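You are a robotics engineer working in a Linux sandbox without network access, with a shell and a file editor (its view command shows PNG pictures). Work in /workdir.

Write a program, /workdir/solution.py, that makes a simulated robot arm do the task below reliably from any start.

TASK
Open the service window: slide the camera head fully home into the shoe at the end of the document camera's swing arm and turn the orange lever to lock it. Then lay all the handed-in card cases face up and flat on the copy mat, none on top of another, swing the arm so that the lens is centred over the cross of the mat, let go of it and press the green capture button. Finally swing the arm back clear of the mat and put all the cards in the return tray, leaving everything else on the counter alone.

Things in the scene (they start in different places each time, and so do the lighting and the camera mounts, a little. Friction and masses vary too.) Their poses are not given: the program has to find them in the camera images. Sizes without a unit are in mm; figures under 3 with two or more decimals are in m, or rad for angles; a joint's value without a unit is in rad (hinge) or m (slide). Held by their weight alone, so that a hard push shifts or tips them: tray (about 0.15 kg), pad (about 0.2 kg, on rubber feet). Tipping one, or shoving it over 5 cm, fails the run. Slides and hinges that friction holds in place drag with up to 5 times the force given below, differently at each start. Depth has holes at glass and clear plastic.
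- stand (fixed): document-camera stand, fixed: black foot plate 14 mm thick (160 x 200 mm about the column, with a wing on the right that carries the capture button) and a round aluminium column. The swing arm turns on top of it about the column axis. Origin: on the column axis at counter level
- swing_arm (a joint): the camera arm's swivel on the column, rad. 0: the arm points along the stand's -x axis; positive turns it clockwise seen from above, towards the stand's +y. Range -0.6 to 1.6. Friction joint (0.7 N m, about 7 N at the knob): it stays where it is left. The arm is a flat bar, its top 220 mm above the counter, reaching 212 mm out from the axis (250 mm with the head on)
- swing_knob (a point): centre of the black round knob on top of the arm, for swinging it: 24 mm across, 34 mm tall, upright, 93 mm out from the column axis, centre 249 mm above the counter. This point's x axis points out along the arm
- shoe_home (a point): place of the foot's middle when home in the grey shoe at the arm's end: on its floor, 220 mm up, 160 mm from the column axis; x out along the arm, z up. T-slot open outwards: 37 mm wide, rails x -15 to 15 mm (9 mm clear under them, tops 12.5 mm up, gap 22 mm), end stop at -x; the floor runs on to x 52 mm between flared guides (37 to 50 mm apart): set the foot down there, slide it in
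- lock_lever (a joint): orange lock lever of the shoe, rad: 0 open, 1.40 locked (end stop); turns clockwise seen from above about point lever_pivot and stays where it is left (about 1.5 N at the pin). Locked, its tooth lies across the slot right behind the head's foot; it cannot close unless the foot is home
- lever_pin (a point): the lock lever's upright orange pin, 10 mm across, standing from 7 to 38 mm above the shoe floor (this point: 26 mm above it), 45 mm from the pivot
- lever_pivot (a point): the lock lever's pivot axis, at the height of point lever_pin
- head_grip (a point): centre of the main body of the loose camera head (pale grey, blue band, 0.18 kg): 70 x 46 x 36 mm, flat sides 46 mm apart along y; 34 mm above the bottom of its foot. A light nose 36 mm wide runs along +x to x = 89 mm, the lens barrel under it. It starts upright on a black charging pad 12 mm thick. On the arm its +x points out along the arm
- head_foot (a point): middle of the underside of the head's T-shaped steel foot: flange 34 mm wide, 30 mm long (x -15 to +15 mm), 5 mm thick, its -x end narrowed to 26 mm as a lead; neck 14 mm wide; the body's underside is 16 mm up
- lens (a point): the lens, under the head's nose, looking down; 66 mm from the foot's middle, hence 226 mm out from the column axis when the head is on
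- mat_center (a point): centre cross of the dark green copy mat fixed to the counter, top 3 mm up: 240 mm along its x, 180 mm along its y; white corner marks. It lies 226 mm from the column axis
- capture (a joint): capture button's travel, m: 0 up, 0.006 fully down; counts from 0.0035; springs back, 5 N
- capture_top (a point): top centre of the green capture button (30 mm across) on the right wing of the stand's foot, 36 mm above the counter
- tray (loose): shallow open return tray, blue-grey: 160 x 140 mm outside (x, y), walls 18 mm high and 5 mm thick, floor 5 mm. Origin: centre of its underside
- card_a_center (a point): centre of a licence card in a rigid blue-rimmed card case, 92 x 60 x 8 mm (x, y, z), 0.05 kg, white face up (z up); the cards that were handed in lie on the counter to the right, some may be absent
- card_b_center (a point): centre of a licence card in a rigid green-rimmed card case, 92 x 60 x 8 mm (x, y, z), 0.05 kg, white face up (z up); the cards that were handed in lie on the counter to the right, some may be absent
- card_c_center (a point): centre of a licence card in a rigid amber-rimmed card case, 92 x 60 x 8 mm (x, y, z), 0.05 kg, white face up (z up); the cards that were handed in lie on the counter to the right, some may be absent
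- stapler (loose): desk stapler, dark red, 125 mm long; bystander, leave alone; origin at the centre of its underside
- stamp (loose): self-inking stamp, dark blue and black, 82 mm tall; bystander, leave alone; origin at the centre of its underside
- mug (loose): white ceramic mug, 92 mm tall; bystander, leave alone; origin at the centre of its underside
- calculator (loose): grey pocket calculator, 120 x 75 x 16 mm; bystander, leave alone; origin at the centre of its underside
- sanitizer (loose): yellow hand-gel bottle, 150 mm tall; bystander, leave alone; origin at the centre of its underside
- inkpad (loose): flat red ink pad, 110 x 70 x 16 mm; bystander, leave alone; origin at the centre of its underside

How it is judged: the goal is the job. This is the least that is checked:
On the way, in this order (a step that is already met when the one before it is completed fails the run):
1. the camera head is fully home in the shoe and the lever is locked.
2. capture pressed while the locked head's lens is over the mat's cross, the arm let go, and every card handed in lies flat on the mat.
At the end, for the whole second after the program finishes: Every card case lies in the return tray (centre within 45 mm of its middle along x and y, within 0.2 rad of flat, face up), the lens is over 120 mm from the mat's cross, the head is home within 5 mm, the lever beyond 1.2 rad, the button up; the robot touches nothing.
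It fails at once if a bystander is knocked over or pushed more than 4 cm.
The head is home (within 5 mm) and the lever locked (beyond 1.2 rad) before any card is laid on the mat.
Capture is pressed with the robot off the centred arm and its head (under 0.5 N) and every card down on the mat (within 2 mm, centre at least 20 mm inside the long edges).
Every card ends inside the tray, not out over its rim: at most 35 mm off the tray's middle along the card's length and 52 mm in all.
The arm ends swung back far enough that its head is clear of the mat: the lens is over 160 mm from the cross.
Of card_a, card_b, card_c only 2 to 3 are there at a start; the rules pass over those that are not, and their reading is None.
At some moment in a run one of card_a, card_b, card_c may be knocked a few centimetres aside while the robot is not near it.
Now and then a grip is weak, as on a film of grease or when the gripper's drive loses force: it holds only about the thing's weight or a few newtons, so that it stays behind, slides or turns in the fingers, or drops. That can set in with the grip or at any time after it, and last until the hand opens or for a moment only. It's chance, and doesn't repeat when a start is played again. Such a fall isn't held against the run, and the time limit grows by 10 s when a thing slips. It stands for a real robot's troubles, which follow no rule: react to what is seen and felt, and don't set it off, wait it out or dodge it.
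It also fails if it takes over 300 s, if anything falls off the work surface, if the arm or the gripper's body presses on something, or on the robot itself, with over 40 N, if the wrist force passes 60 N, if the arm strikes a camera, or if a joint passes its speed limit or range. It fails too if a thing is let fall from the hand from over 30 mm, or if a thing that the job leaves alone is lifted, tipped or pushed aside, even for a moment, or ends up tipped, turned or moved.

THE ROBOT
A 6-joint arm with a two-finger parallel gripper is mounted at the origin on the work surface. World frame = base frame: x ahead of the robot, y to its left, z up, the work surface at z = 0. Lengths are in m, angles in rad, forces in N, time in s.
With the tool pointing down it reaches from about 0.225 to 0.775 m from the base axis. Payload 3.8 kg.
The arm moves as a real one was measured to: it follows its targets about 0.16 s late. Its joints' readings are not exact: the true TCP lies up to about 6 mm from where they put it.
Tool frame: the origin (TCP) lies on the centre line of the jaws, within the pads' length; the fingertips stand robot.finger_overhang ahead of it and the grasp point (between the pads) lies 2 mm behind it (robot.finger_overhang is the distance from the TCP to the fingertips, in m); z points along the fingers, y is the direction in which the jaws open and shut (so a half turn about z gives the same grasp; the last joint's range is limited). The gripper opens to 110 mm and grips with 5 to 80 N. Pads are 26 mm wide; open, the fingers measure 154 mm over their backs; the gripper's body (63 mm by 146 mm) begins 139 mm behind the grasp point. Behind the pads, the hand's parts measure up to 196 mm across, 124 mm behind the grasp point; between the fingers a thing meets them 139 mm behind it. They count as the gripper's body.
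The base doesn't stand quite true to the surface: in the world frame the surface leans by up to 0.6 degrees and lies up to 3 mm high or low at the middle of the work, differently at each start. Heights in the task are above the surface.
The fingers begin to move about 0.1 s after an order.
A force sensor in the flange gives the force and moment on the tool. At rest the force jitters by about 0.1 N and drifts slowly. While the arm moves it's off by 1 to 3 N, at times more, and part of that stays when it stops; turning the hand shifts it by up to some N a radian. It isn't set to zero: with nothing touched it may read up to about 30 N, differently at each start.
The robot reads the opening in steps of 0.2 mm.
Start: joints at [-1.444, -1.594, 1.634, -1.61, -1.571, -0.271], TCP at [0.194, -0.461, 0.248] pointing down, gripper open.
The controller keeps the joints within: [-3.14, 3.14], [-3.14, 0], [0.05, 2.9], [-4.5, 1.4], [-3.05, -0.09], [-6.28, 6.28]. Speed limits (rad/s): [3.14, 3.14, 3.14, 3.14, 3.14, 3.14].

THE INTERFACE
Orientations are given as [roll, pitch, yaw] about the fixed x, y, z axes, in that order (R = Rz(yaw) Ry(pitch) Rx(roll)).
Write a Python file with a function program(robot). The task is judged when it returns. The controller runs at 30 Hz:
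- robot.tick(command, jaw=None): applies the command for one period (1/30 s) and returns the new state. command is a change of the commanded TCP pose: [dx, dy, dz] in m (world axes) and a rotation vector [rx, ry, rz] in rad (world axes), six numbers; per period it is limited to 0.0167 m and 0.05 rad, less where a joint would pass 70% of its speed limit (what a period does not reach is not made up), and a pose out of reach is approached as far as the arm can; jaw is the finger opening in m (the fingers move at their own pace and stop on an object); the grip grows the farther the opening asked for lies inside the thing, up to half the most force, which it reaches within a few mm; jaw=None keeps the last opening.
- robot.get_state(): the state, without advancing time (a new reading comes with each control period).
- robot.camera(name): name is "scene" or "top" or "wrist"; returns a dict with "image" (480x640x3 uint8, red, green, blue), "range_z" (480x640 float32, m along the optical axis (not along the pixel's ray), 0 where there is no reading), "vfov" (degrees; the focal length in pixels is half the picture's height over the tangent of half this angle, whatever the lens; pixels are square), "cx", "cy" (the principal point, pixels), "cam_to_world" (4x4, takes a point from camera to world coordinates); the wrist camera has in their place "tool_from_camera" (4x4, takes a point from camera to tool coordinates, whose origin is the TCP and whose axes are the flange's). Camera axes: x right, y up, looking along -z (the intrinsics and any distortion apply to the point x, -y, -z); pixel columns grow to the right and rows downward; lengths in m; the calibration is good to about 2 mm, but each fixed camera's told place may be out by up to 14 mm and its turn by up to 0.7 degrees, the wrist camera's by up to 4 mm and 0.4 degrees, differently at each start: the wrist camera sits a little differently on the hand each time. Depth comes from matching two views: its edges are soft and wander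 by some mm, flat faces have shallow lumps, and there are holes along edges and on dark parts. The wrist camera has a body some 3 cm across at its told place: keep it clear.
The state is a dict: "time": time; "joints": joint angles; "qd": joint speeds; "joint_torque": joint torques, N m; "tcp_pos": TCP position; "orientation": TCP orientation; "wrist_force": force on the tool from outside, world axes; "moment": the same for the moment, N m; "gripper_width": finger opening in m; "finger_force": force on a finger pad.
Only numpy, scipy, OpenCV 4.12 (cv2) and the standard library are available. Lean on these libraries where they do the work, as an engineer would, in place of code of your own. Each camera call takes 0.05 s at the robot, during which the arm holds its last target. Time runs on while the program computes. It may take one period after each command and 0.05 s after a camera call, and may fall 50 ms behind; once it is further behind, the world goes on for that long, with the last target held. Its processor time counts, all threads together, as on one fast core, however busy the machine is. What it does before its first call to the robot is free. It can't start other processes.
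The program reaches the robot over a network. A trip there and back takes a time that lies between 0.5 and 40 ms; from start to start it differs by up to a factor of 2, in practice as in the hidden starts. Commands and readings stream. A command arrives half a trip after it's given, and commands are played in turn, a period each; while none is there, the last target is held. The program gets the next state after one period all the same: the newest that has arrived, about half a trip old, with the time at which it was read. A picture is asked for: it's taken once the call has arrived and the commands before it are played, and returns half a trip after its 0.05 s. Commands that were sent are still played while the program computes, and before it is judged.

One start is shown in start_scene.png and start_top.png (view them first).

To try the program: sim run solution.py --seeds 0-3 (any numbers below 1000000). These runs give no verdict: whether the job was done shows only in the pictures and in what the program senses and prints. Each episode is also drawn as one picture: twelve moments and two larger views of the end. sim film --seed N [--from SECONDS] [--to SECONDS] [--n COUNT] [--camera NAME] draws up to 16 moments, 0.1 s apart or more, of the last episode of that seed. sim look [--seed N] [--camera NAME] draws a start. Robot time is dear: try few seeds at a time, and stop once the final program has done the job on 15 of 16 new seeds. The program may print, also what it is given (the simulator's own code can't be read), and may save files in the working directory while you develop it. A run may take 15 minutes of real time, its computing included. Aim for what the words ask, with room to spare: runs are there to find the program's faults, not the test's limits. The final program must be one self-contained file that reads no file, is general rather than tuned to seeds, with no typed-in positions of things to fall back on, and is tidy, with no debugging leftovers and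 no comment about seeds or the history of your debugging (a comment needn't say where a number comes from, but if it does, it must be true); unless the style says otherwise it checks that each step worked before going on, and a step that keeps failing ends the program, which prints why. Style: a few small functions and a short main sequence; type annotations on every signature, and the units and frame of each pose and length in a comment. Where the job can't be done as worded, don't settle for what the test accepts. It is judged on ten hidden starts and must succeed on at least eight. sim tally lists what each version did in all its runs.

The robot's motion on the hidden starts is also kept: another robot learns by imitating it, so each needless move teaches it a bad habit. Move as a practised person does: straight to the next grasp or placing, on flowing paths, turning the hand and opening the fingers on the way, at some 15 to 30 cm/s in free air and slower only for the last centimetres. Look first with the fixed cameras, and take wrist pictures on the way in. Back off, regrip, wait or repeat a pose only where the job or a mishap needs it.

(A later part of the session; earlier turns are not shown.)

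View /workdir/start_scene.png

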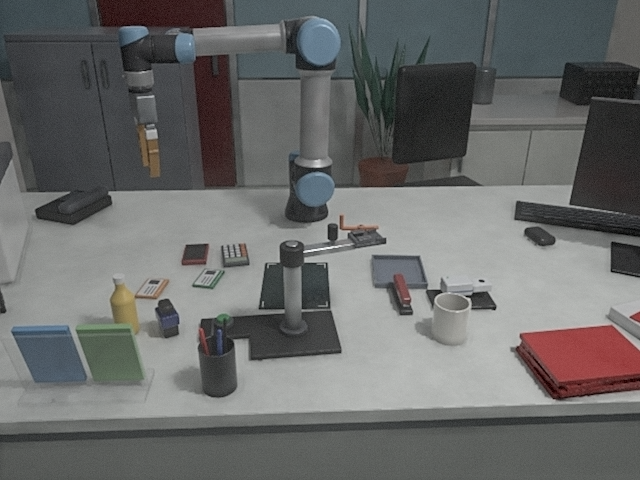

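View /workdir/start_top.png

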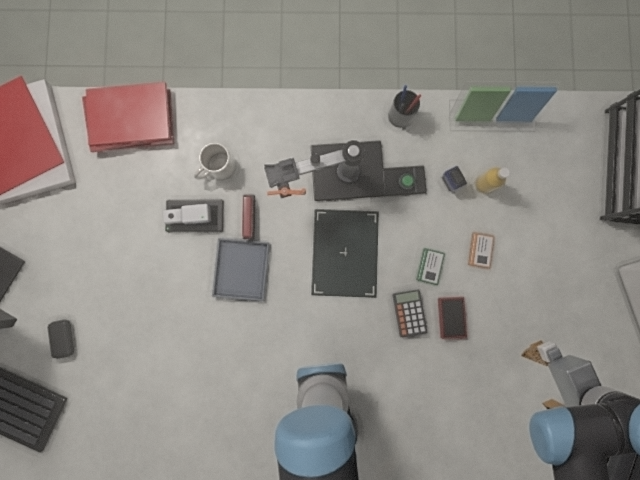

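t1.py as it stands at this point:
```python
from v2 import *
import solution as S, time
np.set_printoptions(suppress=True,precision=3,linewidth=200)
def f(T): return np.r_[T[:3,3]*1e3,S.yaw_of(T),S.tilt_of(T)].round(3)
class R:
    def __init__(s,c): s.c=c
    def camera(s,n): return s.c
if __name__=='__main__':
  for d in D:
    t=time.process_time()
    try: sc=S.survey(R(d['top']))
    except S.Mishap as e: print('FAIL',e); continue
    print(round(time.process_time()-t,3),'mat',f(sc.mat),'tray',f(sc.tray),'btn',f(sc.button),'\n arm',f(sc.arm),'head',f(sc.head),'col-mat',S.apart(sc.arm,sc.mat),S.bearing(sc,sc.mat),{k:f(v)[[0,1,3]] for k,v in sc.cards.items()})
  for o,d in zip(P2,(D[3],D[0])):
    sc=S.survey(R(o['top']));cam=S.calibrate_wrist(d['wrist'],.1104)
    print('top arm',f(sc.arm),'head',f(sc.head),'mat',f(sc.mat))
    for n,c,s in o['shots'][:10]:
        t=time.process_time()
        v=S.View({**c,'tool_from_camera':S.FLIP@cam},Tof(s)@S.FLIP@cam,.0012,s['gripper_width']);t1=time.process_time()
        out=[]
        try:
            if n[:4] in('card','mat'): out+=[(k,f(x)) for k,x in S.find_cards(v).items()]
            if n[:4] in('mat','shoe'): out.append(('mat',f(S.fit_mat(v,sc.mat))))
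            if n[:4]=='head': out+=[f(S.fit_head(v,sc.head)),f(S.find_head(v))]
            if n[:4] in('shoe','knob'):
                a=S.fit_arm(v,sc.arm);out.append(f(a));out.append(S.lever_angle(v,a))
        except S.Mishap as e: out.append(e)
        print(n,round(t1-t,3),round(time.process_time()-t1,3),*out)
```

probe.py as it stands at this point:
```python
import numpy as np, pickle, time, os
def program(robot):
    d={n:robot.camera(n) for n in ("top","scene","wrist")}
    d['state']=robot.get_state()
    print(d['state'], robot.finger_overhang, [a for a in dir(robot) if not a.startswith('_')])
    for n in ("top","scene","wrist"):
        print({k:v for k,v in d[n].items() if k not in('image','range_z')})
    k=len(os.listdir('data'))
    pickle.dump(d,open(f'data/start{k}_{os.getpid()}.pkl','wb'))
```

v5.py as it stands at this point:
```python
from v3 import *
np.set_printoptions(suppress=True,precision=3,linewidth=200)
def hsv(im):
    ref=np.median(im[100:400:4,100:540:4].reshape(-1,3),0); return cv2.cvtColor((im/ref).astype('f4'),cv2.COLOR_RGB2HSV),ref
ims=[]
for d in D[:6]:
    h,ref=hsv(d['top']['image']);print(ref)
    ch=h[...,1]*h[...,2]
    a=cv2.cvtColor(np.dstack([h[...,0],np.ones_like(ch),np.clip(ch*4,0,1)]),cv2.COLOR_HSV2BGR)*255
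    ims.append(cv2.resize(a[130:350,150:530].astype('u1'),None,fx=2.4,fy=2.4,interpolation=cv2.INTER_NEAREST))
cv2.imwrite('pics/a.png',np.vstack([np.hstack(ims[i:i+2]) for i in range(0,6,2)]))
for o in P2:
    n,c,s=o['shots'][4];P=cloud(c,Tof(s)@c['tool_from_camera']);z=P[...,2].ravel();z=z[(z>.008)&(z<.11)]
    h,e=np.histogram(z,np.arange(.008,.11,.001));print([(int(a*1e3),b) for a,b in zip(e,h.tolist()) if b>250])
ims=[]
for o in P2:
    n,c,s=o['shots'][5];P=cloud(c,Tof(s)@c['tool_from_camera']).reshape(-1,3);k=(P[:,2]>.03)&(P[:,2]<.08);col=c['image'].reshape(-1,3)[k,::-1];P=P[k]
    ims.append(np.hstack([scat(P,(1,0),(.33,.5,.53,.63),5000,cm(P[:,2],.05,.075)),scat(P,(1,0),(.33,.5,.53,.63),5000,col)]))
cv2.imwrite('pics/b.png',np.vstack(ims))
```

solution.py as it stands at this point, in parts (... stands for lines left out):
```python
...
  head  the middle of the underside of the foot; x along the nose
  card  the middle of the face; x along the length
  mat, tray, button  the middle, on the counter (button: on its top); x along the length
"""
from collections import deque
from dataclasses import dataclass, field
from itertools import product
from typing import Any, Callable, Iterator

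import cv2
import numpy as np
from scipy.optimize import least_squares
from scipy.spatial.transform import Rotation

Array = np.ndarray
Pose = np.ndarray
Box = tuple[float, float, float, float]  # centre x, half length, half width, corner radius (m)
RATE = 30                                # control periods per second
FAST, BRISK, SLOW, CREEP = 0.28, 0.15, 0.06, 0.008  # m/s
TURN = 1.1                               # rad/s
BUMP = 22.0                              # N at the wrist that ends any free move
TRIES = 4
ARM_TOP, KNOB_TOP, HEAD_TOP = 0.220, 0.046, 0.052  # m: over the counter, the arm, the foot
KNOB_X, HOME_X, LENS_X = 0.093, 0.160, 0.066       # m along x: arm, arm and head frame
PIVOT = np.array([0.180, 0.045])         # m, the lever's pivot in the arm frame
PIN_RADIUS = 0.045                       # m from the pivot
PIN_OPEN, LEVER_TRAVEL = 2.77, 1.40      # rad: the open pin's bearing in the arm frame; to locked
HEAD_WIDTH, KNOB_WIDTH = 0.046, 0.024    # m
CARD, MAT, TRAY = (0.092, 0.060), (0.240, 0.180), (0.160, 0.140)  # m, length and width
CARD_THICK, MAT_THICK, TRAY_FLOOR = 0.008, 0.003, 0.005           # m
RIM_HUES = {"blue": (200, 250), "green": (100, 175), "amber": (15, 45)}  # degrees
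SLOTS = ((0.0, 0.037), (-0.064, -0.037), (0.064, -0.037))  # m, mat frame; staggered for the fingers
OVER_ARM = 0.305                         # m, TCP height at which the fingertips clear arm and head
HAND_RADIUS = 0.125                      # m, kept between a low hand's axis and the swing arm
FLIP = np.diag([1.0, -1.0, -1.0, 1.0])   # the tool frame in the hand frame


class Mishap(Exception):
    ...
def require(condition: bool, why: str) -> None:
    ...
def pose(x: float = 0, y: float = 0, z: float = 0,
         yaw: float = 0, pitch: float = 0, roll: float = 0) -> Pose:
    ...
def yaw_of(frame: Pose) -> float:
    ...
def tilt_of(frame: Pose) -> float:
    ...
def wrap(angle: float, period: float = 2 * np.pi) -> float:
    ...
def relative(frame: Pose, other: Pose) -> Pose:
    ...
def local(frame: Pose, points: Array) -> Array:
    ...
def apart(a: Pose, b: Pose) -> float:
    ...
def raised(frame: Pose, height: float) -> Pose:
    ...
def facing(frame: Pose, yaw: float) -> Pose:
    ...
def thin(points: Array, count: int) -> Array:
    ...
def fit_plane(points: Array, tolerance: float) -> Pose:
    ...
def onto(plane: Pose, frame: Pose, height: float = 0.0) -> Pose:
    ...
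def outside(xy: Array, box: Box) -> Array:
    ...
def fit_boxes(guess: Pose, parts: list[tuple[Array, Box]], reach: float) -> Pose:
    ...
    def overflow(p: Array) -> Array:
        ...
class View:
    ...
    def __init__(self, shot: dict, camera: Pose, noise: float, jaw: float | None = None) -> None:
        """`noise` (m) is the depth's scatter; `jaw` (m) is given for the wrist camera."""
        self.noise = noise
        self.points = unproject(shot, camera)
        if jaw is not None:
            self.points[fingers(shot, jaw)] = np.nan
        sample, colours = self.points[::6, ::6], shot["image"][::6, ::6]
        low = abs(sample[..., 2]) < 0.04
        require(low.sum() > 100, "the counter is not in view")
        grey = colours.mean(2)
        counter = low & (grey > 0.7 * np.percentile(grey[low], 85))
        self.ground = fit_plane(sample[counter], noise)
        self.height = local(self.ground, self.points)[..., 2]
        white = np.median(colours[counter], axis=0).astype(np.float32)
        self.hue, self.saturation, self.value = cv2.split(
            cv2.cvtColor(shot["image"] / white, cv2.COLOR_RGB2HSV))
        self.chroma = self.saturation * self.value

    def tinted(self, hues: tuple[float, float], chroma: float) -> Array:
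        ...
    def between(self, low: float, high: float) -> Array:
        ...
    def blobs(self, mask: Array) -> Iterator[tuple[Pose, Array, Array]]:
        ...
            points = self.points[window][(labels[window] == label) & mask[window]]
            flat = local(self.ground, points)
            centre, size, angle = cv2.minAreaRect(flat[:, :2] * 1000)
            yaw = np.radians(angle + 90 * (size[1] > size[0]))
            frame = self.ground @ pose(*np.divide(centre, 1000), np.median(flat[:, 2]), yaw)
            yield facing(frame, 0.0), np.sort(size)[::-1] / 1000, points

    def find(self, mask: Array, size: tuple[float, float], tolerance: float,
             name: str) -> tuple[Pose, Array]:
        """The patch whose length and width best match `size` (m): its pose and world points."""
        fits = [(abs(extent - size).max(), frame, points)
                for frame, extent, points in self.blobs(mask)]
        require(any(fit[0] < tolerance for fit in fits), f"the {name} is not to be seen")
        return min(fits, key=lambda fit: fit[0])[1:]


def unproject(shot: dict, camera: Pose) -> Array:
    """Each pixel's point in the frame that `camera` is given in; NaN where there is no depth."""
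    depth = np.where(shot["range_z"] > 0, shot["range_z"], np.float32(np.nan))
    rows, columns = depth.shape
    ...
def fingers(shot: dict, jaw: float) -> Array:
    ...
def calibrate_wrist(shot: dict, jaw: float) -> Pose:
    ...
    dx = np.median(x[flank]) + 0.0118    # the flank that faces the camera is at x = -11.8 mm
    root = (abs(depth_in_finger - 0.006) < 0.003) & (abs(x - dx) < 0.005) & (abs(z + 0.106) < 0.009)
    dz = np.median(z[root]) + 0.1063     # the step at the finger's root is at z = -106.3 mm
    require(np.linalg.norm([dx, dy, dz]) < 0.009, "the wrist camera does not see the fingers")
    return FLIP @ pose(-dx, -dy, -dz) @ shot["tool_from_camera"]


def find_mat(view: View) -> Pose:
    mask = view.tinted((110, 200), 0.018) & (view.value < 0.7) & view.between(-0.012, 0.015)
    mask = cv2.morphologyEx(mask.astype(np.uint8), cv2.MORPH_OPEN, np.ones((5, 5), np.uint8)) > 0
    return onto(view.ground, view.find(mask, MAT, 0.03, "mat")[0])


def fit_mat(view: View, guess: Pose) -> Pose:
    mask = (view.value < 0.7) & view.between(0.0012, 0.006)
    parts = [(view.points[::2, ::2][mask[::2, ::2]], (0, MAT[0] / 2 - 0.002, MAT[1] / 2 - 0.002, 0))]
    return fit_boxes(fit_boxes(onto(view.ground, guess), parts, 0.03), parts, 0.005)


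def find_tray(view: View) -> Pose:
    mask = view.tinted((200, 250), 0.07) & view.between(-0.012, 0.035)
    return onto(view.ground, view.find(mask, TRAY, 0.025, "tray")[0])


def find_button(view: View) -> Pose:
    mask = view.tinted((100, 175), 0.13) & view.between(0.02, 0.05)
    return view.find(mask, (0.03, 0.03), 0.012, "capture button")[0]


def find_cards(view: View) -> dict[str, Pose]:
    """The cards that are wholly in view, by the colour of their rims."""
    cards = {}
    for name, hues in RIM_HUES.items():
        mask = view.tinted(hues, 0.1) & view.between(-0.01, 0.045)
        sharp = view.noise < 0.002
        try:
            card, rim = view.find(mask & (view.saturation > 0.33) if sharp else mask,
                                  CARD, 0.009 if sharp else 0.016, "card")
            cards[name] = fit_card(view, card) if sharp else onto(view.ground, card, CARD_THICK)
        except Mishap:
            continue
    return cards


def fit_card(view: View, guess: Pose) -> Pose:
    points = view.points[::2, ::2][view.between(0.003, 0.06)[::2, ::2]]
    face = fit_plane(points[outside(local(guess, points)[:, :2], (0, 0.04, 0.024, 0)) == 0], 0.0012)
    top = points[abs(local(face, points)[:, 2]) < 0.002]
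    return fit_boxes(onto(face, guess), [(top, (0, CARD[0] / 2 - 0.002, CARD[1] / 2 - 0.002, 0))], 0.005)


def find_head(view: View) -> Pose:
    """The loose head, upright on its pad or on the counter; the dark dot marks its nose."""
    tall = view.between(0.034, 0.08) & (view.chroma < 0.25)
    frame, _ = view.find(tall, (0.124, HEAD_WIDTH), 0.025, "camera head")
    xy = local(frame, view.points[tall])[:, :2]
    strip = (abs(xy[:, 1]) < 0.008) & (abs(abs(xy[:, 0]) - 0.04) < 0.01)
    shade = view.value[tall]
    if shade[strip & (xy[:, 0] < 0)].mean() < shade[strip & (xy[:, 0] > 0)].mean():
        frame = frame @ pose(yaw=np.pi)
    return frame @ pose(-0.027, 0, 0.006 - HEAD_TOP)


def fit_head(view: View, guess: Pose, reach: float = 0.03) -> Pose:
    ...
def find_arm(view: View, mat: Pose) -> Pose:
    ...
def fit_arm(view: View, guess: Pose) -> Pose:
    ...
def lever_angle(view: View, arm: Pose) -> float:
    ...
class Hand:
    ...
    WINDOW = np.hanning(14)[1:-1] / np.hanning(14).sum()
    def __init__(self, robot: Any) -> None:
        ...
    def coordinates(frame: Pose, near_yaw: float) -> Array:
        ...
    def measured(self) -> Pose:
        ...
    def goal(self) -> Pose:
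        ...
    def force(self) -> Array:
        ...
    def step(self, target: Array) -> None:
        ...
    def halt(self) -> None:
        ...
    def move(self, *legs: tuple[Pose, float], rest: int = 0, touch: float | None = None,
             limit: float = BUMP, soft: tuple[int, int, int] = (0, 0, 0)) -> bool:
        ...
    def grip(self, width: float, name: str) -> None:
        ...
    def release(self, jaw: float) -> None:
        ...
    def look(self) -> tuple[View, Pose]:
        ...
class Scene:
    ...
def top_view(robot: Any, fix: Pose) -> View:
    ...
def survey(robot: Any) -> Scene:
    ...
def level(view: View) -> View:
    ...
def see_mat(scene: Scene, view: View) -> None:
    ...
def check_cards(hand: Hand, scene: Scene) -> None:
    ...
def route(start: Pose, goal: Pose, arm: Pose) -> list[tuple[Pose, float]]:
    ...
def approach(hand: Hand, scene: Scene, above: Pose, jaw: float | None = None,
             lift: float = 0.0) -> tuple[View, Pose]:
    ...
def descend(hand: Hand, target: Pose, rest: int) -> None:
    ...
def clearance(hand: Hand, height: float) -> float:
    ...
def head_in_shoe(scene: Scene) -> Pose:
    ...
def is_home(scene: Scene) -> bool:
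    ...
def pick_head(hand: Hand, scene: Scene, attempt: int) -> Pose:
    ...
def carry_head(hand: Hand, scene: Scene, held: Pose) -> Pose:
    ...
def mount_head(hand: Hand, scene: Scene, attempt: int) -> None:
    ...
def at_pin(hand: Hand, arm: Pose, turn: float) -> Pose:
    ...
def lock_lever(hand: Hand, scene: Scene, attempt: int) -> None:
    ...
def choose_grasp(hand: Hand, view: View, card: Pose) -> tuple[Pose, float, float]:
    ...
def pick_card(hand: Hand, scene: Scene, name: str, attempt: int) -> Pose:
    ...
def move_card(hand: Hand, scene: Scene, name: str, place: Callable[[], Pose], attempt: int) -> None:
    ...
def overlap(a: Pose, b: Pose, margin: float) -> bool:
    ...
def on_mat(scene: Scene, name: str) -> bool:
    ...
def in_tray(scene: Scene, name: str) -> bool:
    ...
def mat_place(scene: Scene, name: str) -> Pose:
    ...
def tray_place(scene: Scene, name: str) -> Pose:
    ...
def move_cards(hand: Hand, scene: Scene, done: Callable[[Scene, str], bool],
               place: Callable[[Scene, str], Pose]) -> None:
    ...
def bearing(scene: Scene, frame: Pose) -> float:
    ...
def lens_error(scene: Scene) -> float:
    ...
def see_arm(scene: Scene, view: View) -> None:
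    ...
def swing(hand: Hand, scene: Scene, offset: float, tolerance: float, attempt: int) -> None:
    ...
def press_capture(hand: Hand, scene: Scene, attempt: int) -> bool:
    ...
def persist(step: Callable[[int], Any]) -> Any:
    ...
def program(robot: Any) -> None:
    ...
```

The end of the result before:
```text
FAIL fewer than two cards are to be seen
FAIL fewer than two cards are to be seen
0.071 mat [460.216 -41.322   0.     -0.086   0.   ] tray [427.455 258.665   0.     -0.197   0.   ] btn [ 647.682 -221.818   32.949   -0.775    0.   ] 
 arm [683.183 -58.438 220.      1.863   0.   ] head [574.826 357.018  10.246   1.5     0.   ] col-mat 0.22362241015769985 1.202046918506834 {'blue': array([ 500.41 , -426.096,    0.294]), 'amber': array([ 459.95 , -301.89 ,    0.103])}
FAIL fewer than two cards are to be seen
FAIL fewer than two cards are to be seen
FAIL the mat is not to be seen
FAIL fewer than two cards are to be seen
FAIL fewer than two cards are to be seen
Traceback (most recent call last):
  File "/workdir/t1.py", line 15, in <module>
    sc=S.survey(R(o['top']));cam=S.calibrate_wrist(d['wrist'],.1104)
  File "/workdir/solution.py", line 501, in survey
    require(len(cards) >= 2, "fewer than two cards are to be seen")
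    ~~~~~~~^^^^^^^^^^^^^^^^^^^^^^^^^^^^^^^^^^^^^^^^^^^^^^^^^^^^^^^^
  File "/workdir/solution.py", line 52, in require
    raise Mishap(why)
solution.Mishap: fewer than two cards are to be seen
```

```bash
cd /workdir; cat > t2.py <<'E'
from t1 import *
ims=[]
for d in D:
    v=S.level(S.top_view(R(d['top']),S.pose()));print()
    im=np.zeros((480,640,3),'u1')
    for n,h in S.RIM_HUES.items():
        m=v.tinted(h,.1)&v.between(-.01,.045); im[m]={'blue':(255,0,0),'green':(0,255,0),'amber':(0,128,255)}[n]
        print(n,[(e*1e3).astype(int).tolist() for fr,e,p in v.blobs(m)])
    m=v.tinted((110,200),.018)&(v.value<.7)&v.between(-.012,.015); im[m&(im.sum(2)==0)]=90
    ims.append(cv2.resize(im[150:350,180:520],None,fx=2,fy=2,interpolation=0))
cv2.imwrite('pics/a.png',np.vstack([np.hstack(ims[i:i+2]) for i in range(0,8,2)]))
for n,c,s in P2[0]['shots'][:1]+P2[1]['shots'][:1]:
    v=S.View(c,Tof(s)@c['tool_from_camera'],.0012,s['gripper_width'])
    for n,h in S.RIM_HUES.items():
        m=v.tinted(h,.1)&v.between(.004,.012); print(n,m.sum(),[np.percentile(a[m],[10,50,90]) for a in (v.hue,v.saturation,v.chroma)] if m.any() else 0)
E
python3 t2.py
```

View /workdir/pics/a.png

```text

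blue [[153, 38], [85, 14]]
green [[102, 15], [32, 29], [79, 7]]
amber [[96, 64], [86, 18]]

blue [[141, 33], [46, 3], [88, 19]]
green [[97, 13], [27, 25], [81, 8]]
amber [[59, 50], [97, 66], [85, 19]]

blue [[118, 21], [95, 60], [146, 123]]
green [[93, 12], [36, 33], [86, 9]]
amber [[56, 21], [97, 66], [77, 18]]

blue [[173, 46], [140, 121]]
green [[106, 14], [32, 31], [86, 11]]
amber [[97, 66], [84, 17]]

blue [[114, 18], [88, 18], [70, 64]]
green [[98, 13], [32, 31], [80, 10]]
amber [[51, 15], [97, 61], [85, 20]]

blue [[127, 24], [88, 14]]
green [[93, 13], [29, 28]]
amber [[187, 56], [94, 62], [86, 17]]

blue [[101, 14], [49, 10], [91, 23]]
green [[99, 15], [30, 30], [80, 8]]
amber [[57, 31]]

blue [[137, 27], [101, 52], [130, 116]]
green [[95, 9], [32, 30], [84, 12]]
amber [[87, 18]]
blue 0 0
green 2203 [array([142.789, 145.248, 150.793]), array([0.15 , 0.253, 0.319]), array([0.125, 0.173, 0.217])]
amber 2122 [array([21.4  , 24.249, 25.505]), array([0.158, 0.299, 0.404]), array([0.168, 0.302, 0.41 ])]
blue 1862 [array([222.887, 224.234, 225.874]), array([0.171, 0.244, 0.338]), array([0.116, 0.162, 0.211])]
green 1573 [array([138.628, 140.073, 142.065]), array([0.138, 0.193, 0.228]), array([0.106, 0.123, 0.143])]
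amber 2678 [array([23.602, 24.696, 25.53 ]), array([0.152, 0.287, 0.363]), array([0.155, 0.279, 0.354])]
```

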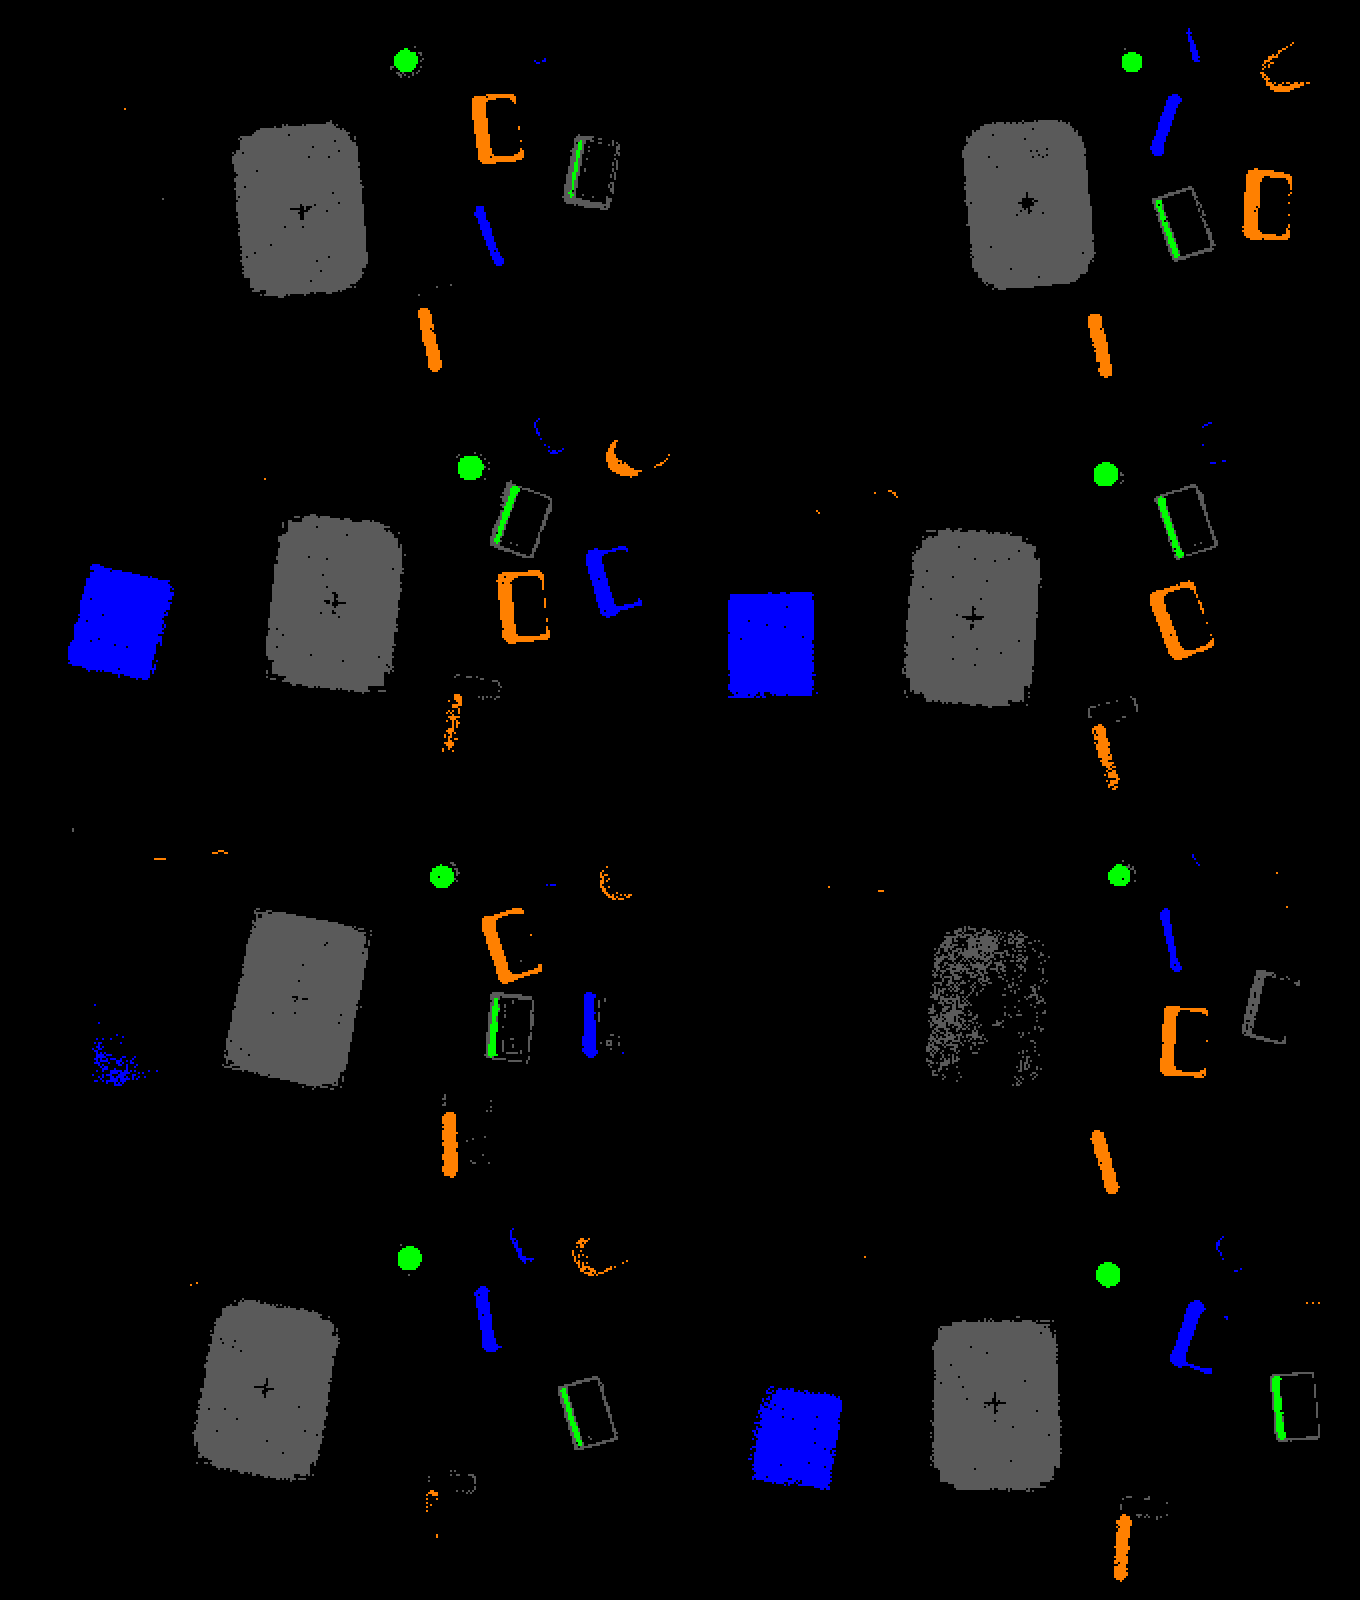

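```bash
cd /workdir; sed -i '/print/d;/for n in ("top","scene","wrist"):$/d' probe.py; sim run probe.py --seeds 8-19 >/dev/null; python3 - <<'E'
import re
s=open('solution.py').read()
def rep(a,b):
    global s
    assert s.count(a)==1,a
    s=s.replace(a,b)
rep('''    def find(self, mask: Array, size: tuple[float, float], tolerance: float,
             name: str) -> tuple[Pose, Array]:
        """The patch whose length and width best match `size` (m): its pose and world points."""
        fits = [(abs(extent - size).max(), frame, points)
                for frame, extent, points in self.blobs(mask)]
        require(any(fit[0] < tolerance for fit in fits), f"the {name} is not to be seen")
        return min(fits, key=lambda fit: fit[0])[1:]
''','''    def find(self, masks: Iterable[Array], size: tuple[float, float], tolerance: float,
             name: str) -> Pose:
        """The best match to `size` (m) in the first mask that has one within `tolerance` (m)."""
        for mask in masks:
            fits = [(abs(extent - size).max(), frame) for frame, extent, _ in self.blobs(mask)]
            error, frame = min(fits, key=lambda fit: fit[0], default=(np.inf, None))
            if error < tolerance:
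                return frame
        raise Mishap(f"the {name} is not to be seen")
''')
rep("Callable, Iterator","Callable, Iterable, Iterator")
rep('''shot["image"] / white''','''cv2.blur(shot["image"] / white, (3, 3))''')
a=s.index('def find_mat');b=s.index('def fit_mat')
s=s[:a]+'''def solid(mask: Array) -> Array:
    """The mask without its specks and threads."""
    return cv2.medianBlur(mask.astype(np.uint8), 7).astype(bool) & mask


def find_mat(view: View) -> Pose:
    dark = (view.value < 0.7) & view.between(-0.012, 0.015)
    masks = (solid(dark & view.tinted((90, 210), chroma)) for chroma in (0.015, 0.008, 0.03, 0.003))
    return onto(view.ground, view.find(masks, MAT, 0.02, "mat"))


'''+s[b:]
a=s.index('def find_tray');b=s.index('def find_head')
s=s[:a]+'''def find_tray(view: View) -> Pose:
    low = view.between(-0.012, 0.035)
    masks = (solid(low & view.tinted((200, 250), chroma)) for chroma in (0.05, 0.035, 0.07, 0.025))
    return onto(view.ground, view.find(masks, TRAY, 0.015, "tray"))


def find_button(view: View) -> Pose:
    level = view.between(0.02, 0.05)
    masks = (level & view.tinted((100, 175), chroma) for chroma in (0.13, 0.08, 0.2))
    return view.find(masks, (0.03, 0.03), 0.01, "capture button")


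def find_cards(view: View) -> dict[str, Pose]:
    """The cards that are wholly in view, by the colour of their rims."""
    close = view.noise < 0.002
    level = view.between(0.0062, 0.05) if close else view.between(-0.008, 0.04) & (view.value > 0.55)
    cards = {}
    for name, hues in RIM_HUES.items():
        hued = level & view.tinted(hues, 0)
        masks = (hued & (view.chroma > chroma) for chroma in (0.06, 0.035, 0.1, 0.022, 0.15))
        try:
            card = view.find(masks, CARD, 0.01 if close else 0.014, "card")
            cards[name] = fit_card(view, card) if close else onto(view.ground, card, CARD_THICK)
        except Mishap:
            continue
    return cards


def fit_card(view: View, guess: Pose) -> Pose:
    points = view.points[::2, ::2][view.between(0.003, 0.06)[::2, ::2]]
    face = fit_plane(points[outside(local(guess, points)[:, :2], (0, 0.04, 0.024, 0)) == 0], 0.0012)
    require(abs(relative(face, guess)[2, 3]) < 0.004, "the card lies under another")
    top = points[abs(local(face, points)[:, 2]) < 0.002]
    return fit_boxes(onto(face, guess), [(top, (0, CARD[0] / 2 - 0.002, CARD[1] / 2 - 0.002, 0))], 0.005)


'''+s[b:]
rep('frame, _ = view.find(tall,','frame = view.find([tall],')
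rep('"amber": (15, 45)','"amber": (12, 45)')
open('solution.py','w').write(s)
E
sed -i 's/(D\[3\],D\[0\])/[[d for d in D if d["top"]["cam_to_world"][0,3]==o["top"]["cam_to_world"][0,3]][0] for o in P2]/' t1.py
OMP_NUM_THREADS=1 OPENBLAS_NUM_THREADS=1 python3 t1.py
```

```text
0.106 mat [465.487  12.063   0.      0.066   0.   ] tray [411.6   267.71    0.      0.108   0.   ] btn [ 667.323 -138.143   28.695   -0.038    0.   ] 
 arm [694.651  26.742 220.      1.971   0.   ] head [ 356.501 -792.522    5.108   -0.092    0.   ] col-mat 0.22963342548209206 1.2347241596256493 {'blue': array([ 427.343, -267.306,    0.309]), 'green': array([ 510.655, -393.571,   -0.178]), 'amber': array([ 572.692, -267.915,    0.1  ])}
0.095 mat [448.464  15.117   0.     -0.206   0.   ] tray [406.343 271.8     0.      0.192   0.   ] btn [ 615.41  -185.794   29.228   -0.012    0.   ] 
 arm [670.632 -28.047 220.      1.705   0.   ] head [581.222 363.874   9.128   1.632   0.   ] col-mat 0.22632235658161132 1.2446516177050009 {'blue': array([ 446.711, -404.14 ,    0.088]), 'green': array([ 410.913, -271.742,    0.652])}
0.097 mat [506.983 -83.069   0.      0.176   0.   ] tray [442.916 261.423   0.     -0.081   0.   ] btn [ 698.054 -204.099   34.031   -0.112    0.   ] 
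 arm [733.834 -46.846 220.      2.053   0.   ] head [767.035 -79.983   1.065   2.349   0.   ] col-mat 0.2297255149106709 1.2473260786830438 {'green': array([ 599.452, -274.952,    0.262]), 'amber': array([ 465.228, -269.429,    0.003])}
0.099 mat [467.521  -1.899   0.      0.019   0.   ] tray [427.984 258.654   0.      0.164   0.   ] btn [ 663.374 -162.679   31.785   -1.046    0.   ] 
 arm [698.41    4.308 220.      2.06    0.   ] head [584.42  342.868   8.766   1.279   0.   ] col-mat 0.23097228461223973 1.1079811389159435 {'blue': array([ 435.39 , -296.182,   -0.35 ]), 'green': array([ 480.256, -417.338,    0.054])}
0.094 mat [491.392 -57.467   0.      0.023   0.   ] tray [432.242 250.99    0.     -0.123   0.   ] btn [ 666.238 -209.676   32.301   -0.77     0.   ] 
 arm [716.376 -53.213 220.      1.808   0.   ] head [598.374 396.787   8.759   1.537   0.   ] col-mat 0.22502391796247467 1.3525457803588479 {'blue': array([ 493.665, -418.644,    0.033]), 'green': array([ 454.466, -285.436,   -0.09 ]), 'amber': array([ 566.573, -287.959,    0.192])}
0.1 mat [487.239 -61.109   0.      0.14    0.   ] tray [417.329 291.927   0.     -0.013   0.   ] btn [ 685.252 -191.138   28.464   -0.708    0.   ] 
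 arm [711.167 -23.484 220.      1.98    0.   ] head [586.107 402.826  11.015   1.67    0.   ] col-mat 0.22706678223926263 1.3277009421104053 {'blue': array([ 452.8  , -389.334,    0.14 ]), 'green': array([ 561.589, -281.98 ,   -0.237])}
0.086 mat [506.32   52.203   0.     -0.199   0.   ] tray [425.333 279.304   0.     -0.1     0.   ] btn [ 680.377 -151.136   32.834    1.55     0.   ] 
 arm [729.39    7.581 220.      1.754   0.   ] head [613.757 368.224  10.846   1.217   0.   ] col-mat 0.22748906770629704 1.19064288777143 {'green': array([ 465.091, -263.304,    0.323]), 'amber': array([ 470.046, -413.933,    0.156])}
0.084 mat [475.75   25.212   0.     -0.146   0.   ] tray [417.027 254.522   0.     -0.091   0.   ] btn [ 656.56  -165.069   29.862    0.701    0.   ] 
 arm [695.565  -8.675 220.      1.872   0.   ] head [599.858 409.991  10.036   1.313   0.   ] col-mat 0.2224118982377945 1.116620089148482 {'blue': array([ 450.368, -285.349,    0.134]), 'green': array([ 583.567, -272.635,   -0.2  ]), 'amber': array([ 514.961, -412.468,   -0.305])}
0.103 mat [484.293  32.564   0.     -0.128   0.   ] tray [412.813 269.495   0.     -0.059   0.   ] btn [ 653.723 -153.527   31.877   -1.007    0.   ] 
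 arm [707.329  -0.45  220.      1.802   0.   ] head [608.27  405.206  10.307   1.584   0.   ] col-mat 0.22546573818040191 1.1927711902843856 {'blue': array([ 584.13 , -275.503,    0.317]), 'green': array([ 505.24 , -399.642,    0.201])}
0.105 mat [474.091 -47.212   0.     -0.004   0.   ] tray [412.507 250.442   0.     -0.132   0.   ] btn [ 654.737 -205.083   32.024   -1.521    0.   ] 
 arm [702.253 -46.158 220.      1.808   0.   ] head [562.94  379.43    8.825   1.164   0.   ] col-mat 0.22816452026153838 1.3380459574900017 {'blue': array([ 427.25 , -270.842,    0.283]), 'amber': array([ 495.099, -407.538,    0.037])}
0.112 mat [469.027 -63.411   0.      0.074   0.   ] tray [406.647 246.441   0.      0.186   0.   ] btn [ 649.497 -206.827   31.792   -1.113    0.   ] 
 arm [698.307 -44.575 220.      1.977   0.   ] head [585.528 348.107   8.574   1.451   0.   ] col-mat 0.23005160949607065 1.246144238880341 {'green': array([ 562.068, -290.794,    0.109]), 'amber': array([ 481.234, -439.952,    0.133])}
0.092 mat [490.84  -80.263   0.      0.112   0.   ] tray [435.939 240.407   0.      0.17    0.   ] btn [ 685.533 -219.732   33.992   -0.117    0.   ] 
 arm [714.586 -60.166 220.      1.958   0.   ] head [868.806 783.742  -9.603   0.44    0.   ] col-mat 0.22464662407487365 1.2733336837699887 {'blue': array([ 596.493, -275.038,    0.092]), 'green': array([ 464.337, -292.713,    0.311]), 'amber': array([ 492.801, -416.314,   -0.074])}
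0.099 mat [473.251   8.457   0.     -0.054   0.   ] tray [431.658 275.6     0.     -0.16    0.   ] btn [ 645.977 -162.19    33.093    1.533    0.   ] 
 arm [699.808  -7.976 220.      1.813   0.   ] head [571.497 374.028  10.687   1.826   0.   ] col-mat 0.22715249842793442 1.2564403499329606 {'blue': array([ 491.185, -409.977,    0.294]), 'amber': array([ 569.237, -281.489,   -0.037])}
0.102 mat [483.19   35.512   0.     -0.077   0.   ] tray [430.179 278.994   0.     -0.167   0.   ] btn [ 657.04  -136.161   28.712   -0.01     0.   ] 
 arm [705.039  17.507 220.      1.848   0.   ] head [605.859 407.905  11.819   1.545   0.   ] col-mat 0.2225780412674535 1.212442458353974 {'green': array([ 512.082, -395.149,   -0.016]), 'amber': array([ 589.667, -272.864,   -0.227])}
0.096 mat [459.678 -42.887   0.     -0.093   0.   ] tray [427.967 260.077   0.     -0.197   0.   ] btn [ 647.682 -221.818   32.949   -0.775    0.   ] 
 arm [683.229 -58.411 220.      1.864   0.   ] head [574.826 357.018  10.246   1.5     0.   ] col-mat 0.22408922176288532 1.2085864450626473 {'blue': array([ 500.529, -427.638,    0.28 ]), 'green': array([ 580.363, -297.239,   -0.332]), 'amber': array([ 460.196, -302.24 ,    0.105])}
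0.111 mat [466.563  -2.365   0.     -0.086   0.   ] tray [432.023 277.086   0.      0.006   0.   ] btn [ 654.41  -185.024   35.55     1.565    0.   ] 
 arm [692.844 -25.552 220.      1.876   0.   ] head [ 364.283 -803.25     8.672   -0.08     0.   ] col-mat 0.22746558742919182 1.163776931567774 {'blue': array([ 286.822, -212.014,    0.252]), 'green': array([ 593.02 , -294.939,    0.287]), 'amber': array([ 458.686, -288.165,    0.328])}
0.091 mat [485.965  12.311   0.     -0.197   0.   ] tray [428.937 252.031   0.      0.056   0.   ] btn [ 653.652 -184.49    35.209   -0.044    0.   ] 
 arm [713.599 -25.759 220.      1.724   0.   ] head [579.746 404.133  10.437   1.512   0.   ] col-mat 0.2307957110310052 1.251725145943539 {'blue': array([ 452.075, -407.068,    0.006]), 'green': array([ 445.5 , -277.24,   -0.11]), 'amber': array([ 563.111, -285.62 ,    0.298])}
0.108 mat [474.012 -30.198   0.     -0.076   0.   ] tray [414.183 269.134   0.      0.052   0.   ] btn [ 656.896 -206.205   33.967   -0.777    0.   ] 
 arm [703.742 -45.799 220.      1.858   0.   ] head [569.779 352.145   8.819   1.202   0.   ] col-mat 0.23025968400846078 1.2156129398952595 {'blue': array([ 576.073, -301.708,    0.196]), 'green': array([ 478.707, -399.281,    0.174]), 'amber': array([ 432.373, -301.658,   -0.067])}
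0.103 mat [490.004  36.066   0.     -0.194   0.   ] tray [423.888 267.939   0.      0.017   0.   ] btn [ 662.457 -163.371   35.763    1.497    0.   ] 
 arm [712.679  -7.96  220.      1.948   0.   ] head [600.989 392.19    9.046   1.538   0.   ] col-mat 0.22698632228455748 0.9980795187232897 {'blue': array([ 581.417, -290.517,    0.074]), 'green': array([ 445.406, -404.315,    0.23 ])}
0.104 mat [479.32  -11.196   0.      0.03    0.   ] tray [428.89  262.143   0.     -0.114   0.   ] btn [ 657.605 -157.404   32.405   -1.529    0.   ] 
 arm [702.292  -2.065 220.      1.784   0.   ] head [584.357 357.733   9.957   1.438   0.   ] col-mat 0.22315917968157997 1.3986625155172525 {'blue': array([ 578.884, -289.035,   -0.31 ]), 'green': array([ 489.607, -414.305,    0.066])}
top arm [692.844 -25.552 220.      1.876   0.   ] head [ 364.283 -803.25     8.672   -0.08     0.   ] mat [466.563  -2.365   0.     -0.086   0.   ]
card15 0.021 0.028 ('green', array([ 592.166, -294.915,   10.921,    0.297,    0.013])) ('amber', array([ 457.999, -287.529,   10.402,    0.327,    0.01 ]))
card06 0.022 0.033
mat 0.016 0.039 ('mat', array([461.744,  -1.036,   3.49 ,  -0.082,   0.012]))
tray 0.016 0.0
head18 0.014 0.003 too few depth readings on a surface
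head12 0.015 0.004 too few depth readings on a surface
shoe33 0.015 0.014 ('mat', array([462.737,  -0.008,  -0.249,  -0.082,   0.015])) [686.379 -18.336 222.842   1.886   0.015] -0.030316973997347674
shoe29 0.015 0.016 ('mat', array([462.281,   0.13 ,  -0.013,  -0.078,   0.015])) [686.618 -18.436 223.081   1.889   0.015] -0.04065994062711109
shoe_pi 0.014 0.01 ('mat', array([466.562,  -2.367,   0.135,  -0.086,   0.015])) [685.767 -17.816 221.926   1.882   0.015] the lock lever is not to be seen
knob_pi 0.016 0.01 [685.281 -18.383 222.623   1.868   0.014] the lock lever is not to be seen
top arm [694.651  26.742 220.      1.971   0.   ] head [ 356.501 -792.522    5.108   -0.092    0.   ] mat [465.487  12.063   0.      0.066   0.   ]
card15 0.016 0.024 ('blue', array([ 442.551, -286.709,   11.506,    0.325,    0.009])) ('green', array([ 521.787, -412.613,   11.38 ,   -0.231,    0.006])) ('amber', array([ 585.119, -284.886,   10.944,    0.097,    0.006]))
card06 0.016 0.027 ('blue', array([ 442.849, -286.635,   11.223,    0.326,    0.006])) ('green', array([ 521.958, -412.542,   11.121,   -0.235,    0.008]))
mat 0.015 0.037 ('mat', array([478.041,  -5.403,   2.703,   0.069,   0.005]))
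tray 0.015 0.0
head18 0.015 0.003 too few depth readings on a surface
head12 0.016 0.004 too few depth readings on a surface
shoe33 0.015 0.018 ('mat', array([478.315,  -2.916,   0.754,   0.067,   0.005])) [703.907  12.803 220.295   1.962   0.005] -0.04513949292120589
shoe29 0.015 0.017 ('mat', array([478.167,  -2.938,   0.685,   0.066,   0.005])) [703.674  13.099 220.164   1.961   0.005] -0.05028355971231058
shoe_pi 0.015 0.017 ('mat', array([481.118,  -4.838,   1.38 ,   0.085,   0.006])) [703.533  12.988 220.141   1.953   0.006] the lock lever is not to be seen
knob_pi 0.021 0.01 [705.05   11.814 220.57    1.965   0.005] the lock lever is not to be seen
/workdir/solution.py:300: RuntimeWarning: Mean of empty slice.
  if shade[strip & (xy[:, 0] < 0)].mean() < shade[strip & (xy[:, 0] > 0)].mean():
numpy/_core/_methods.py:144: RuntimeWarning: invalid value encountered in divide
  ret = ret.dtype.type(ret / rcount)
```

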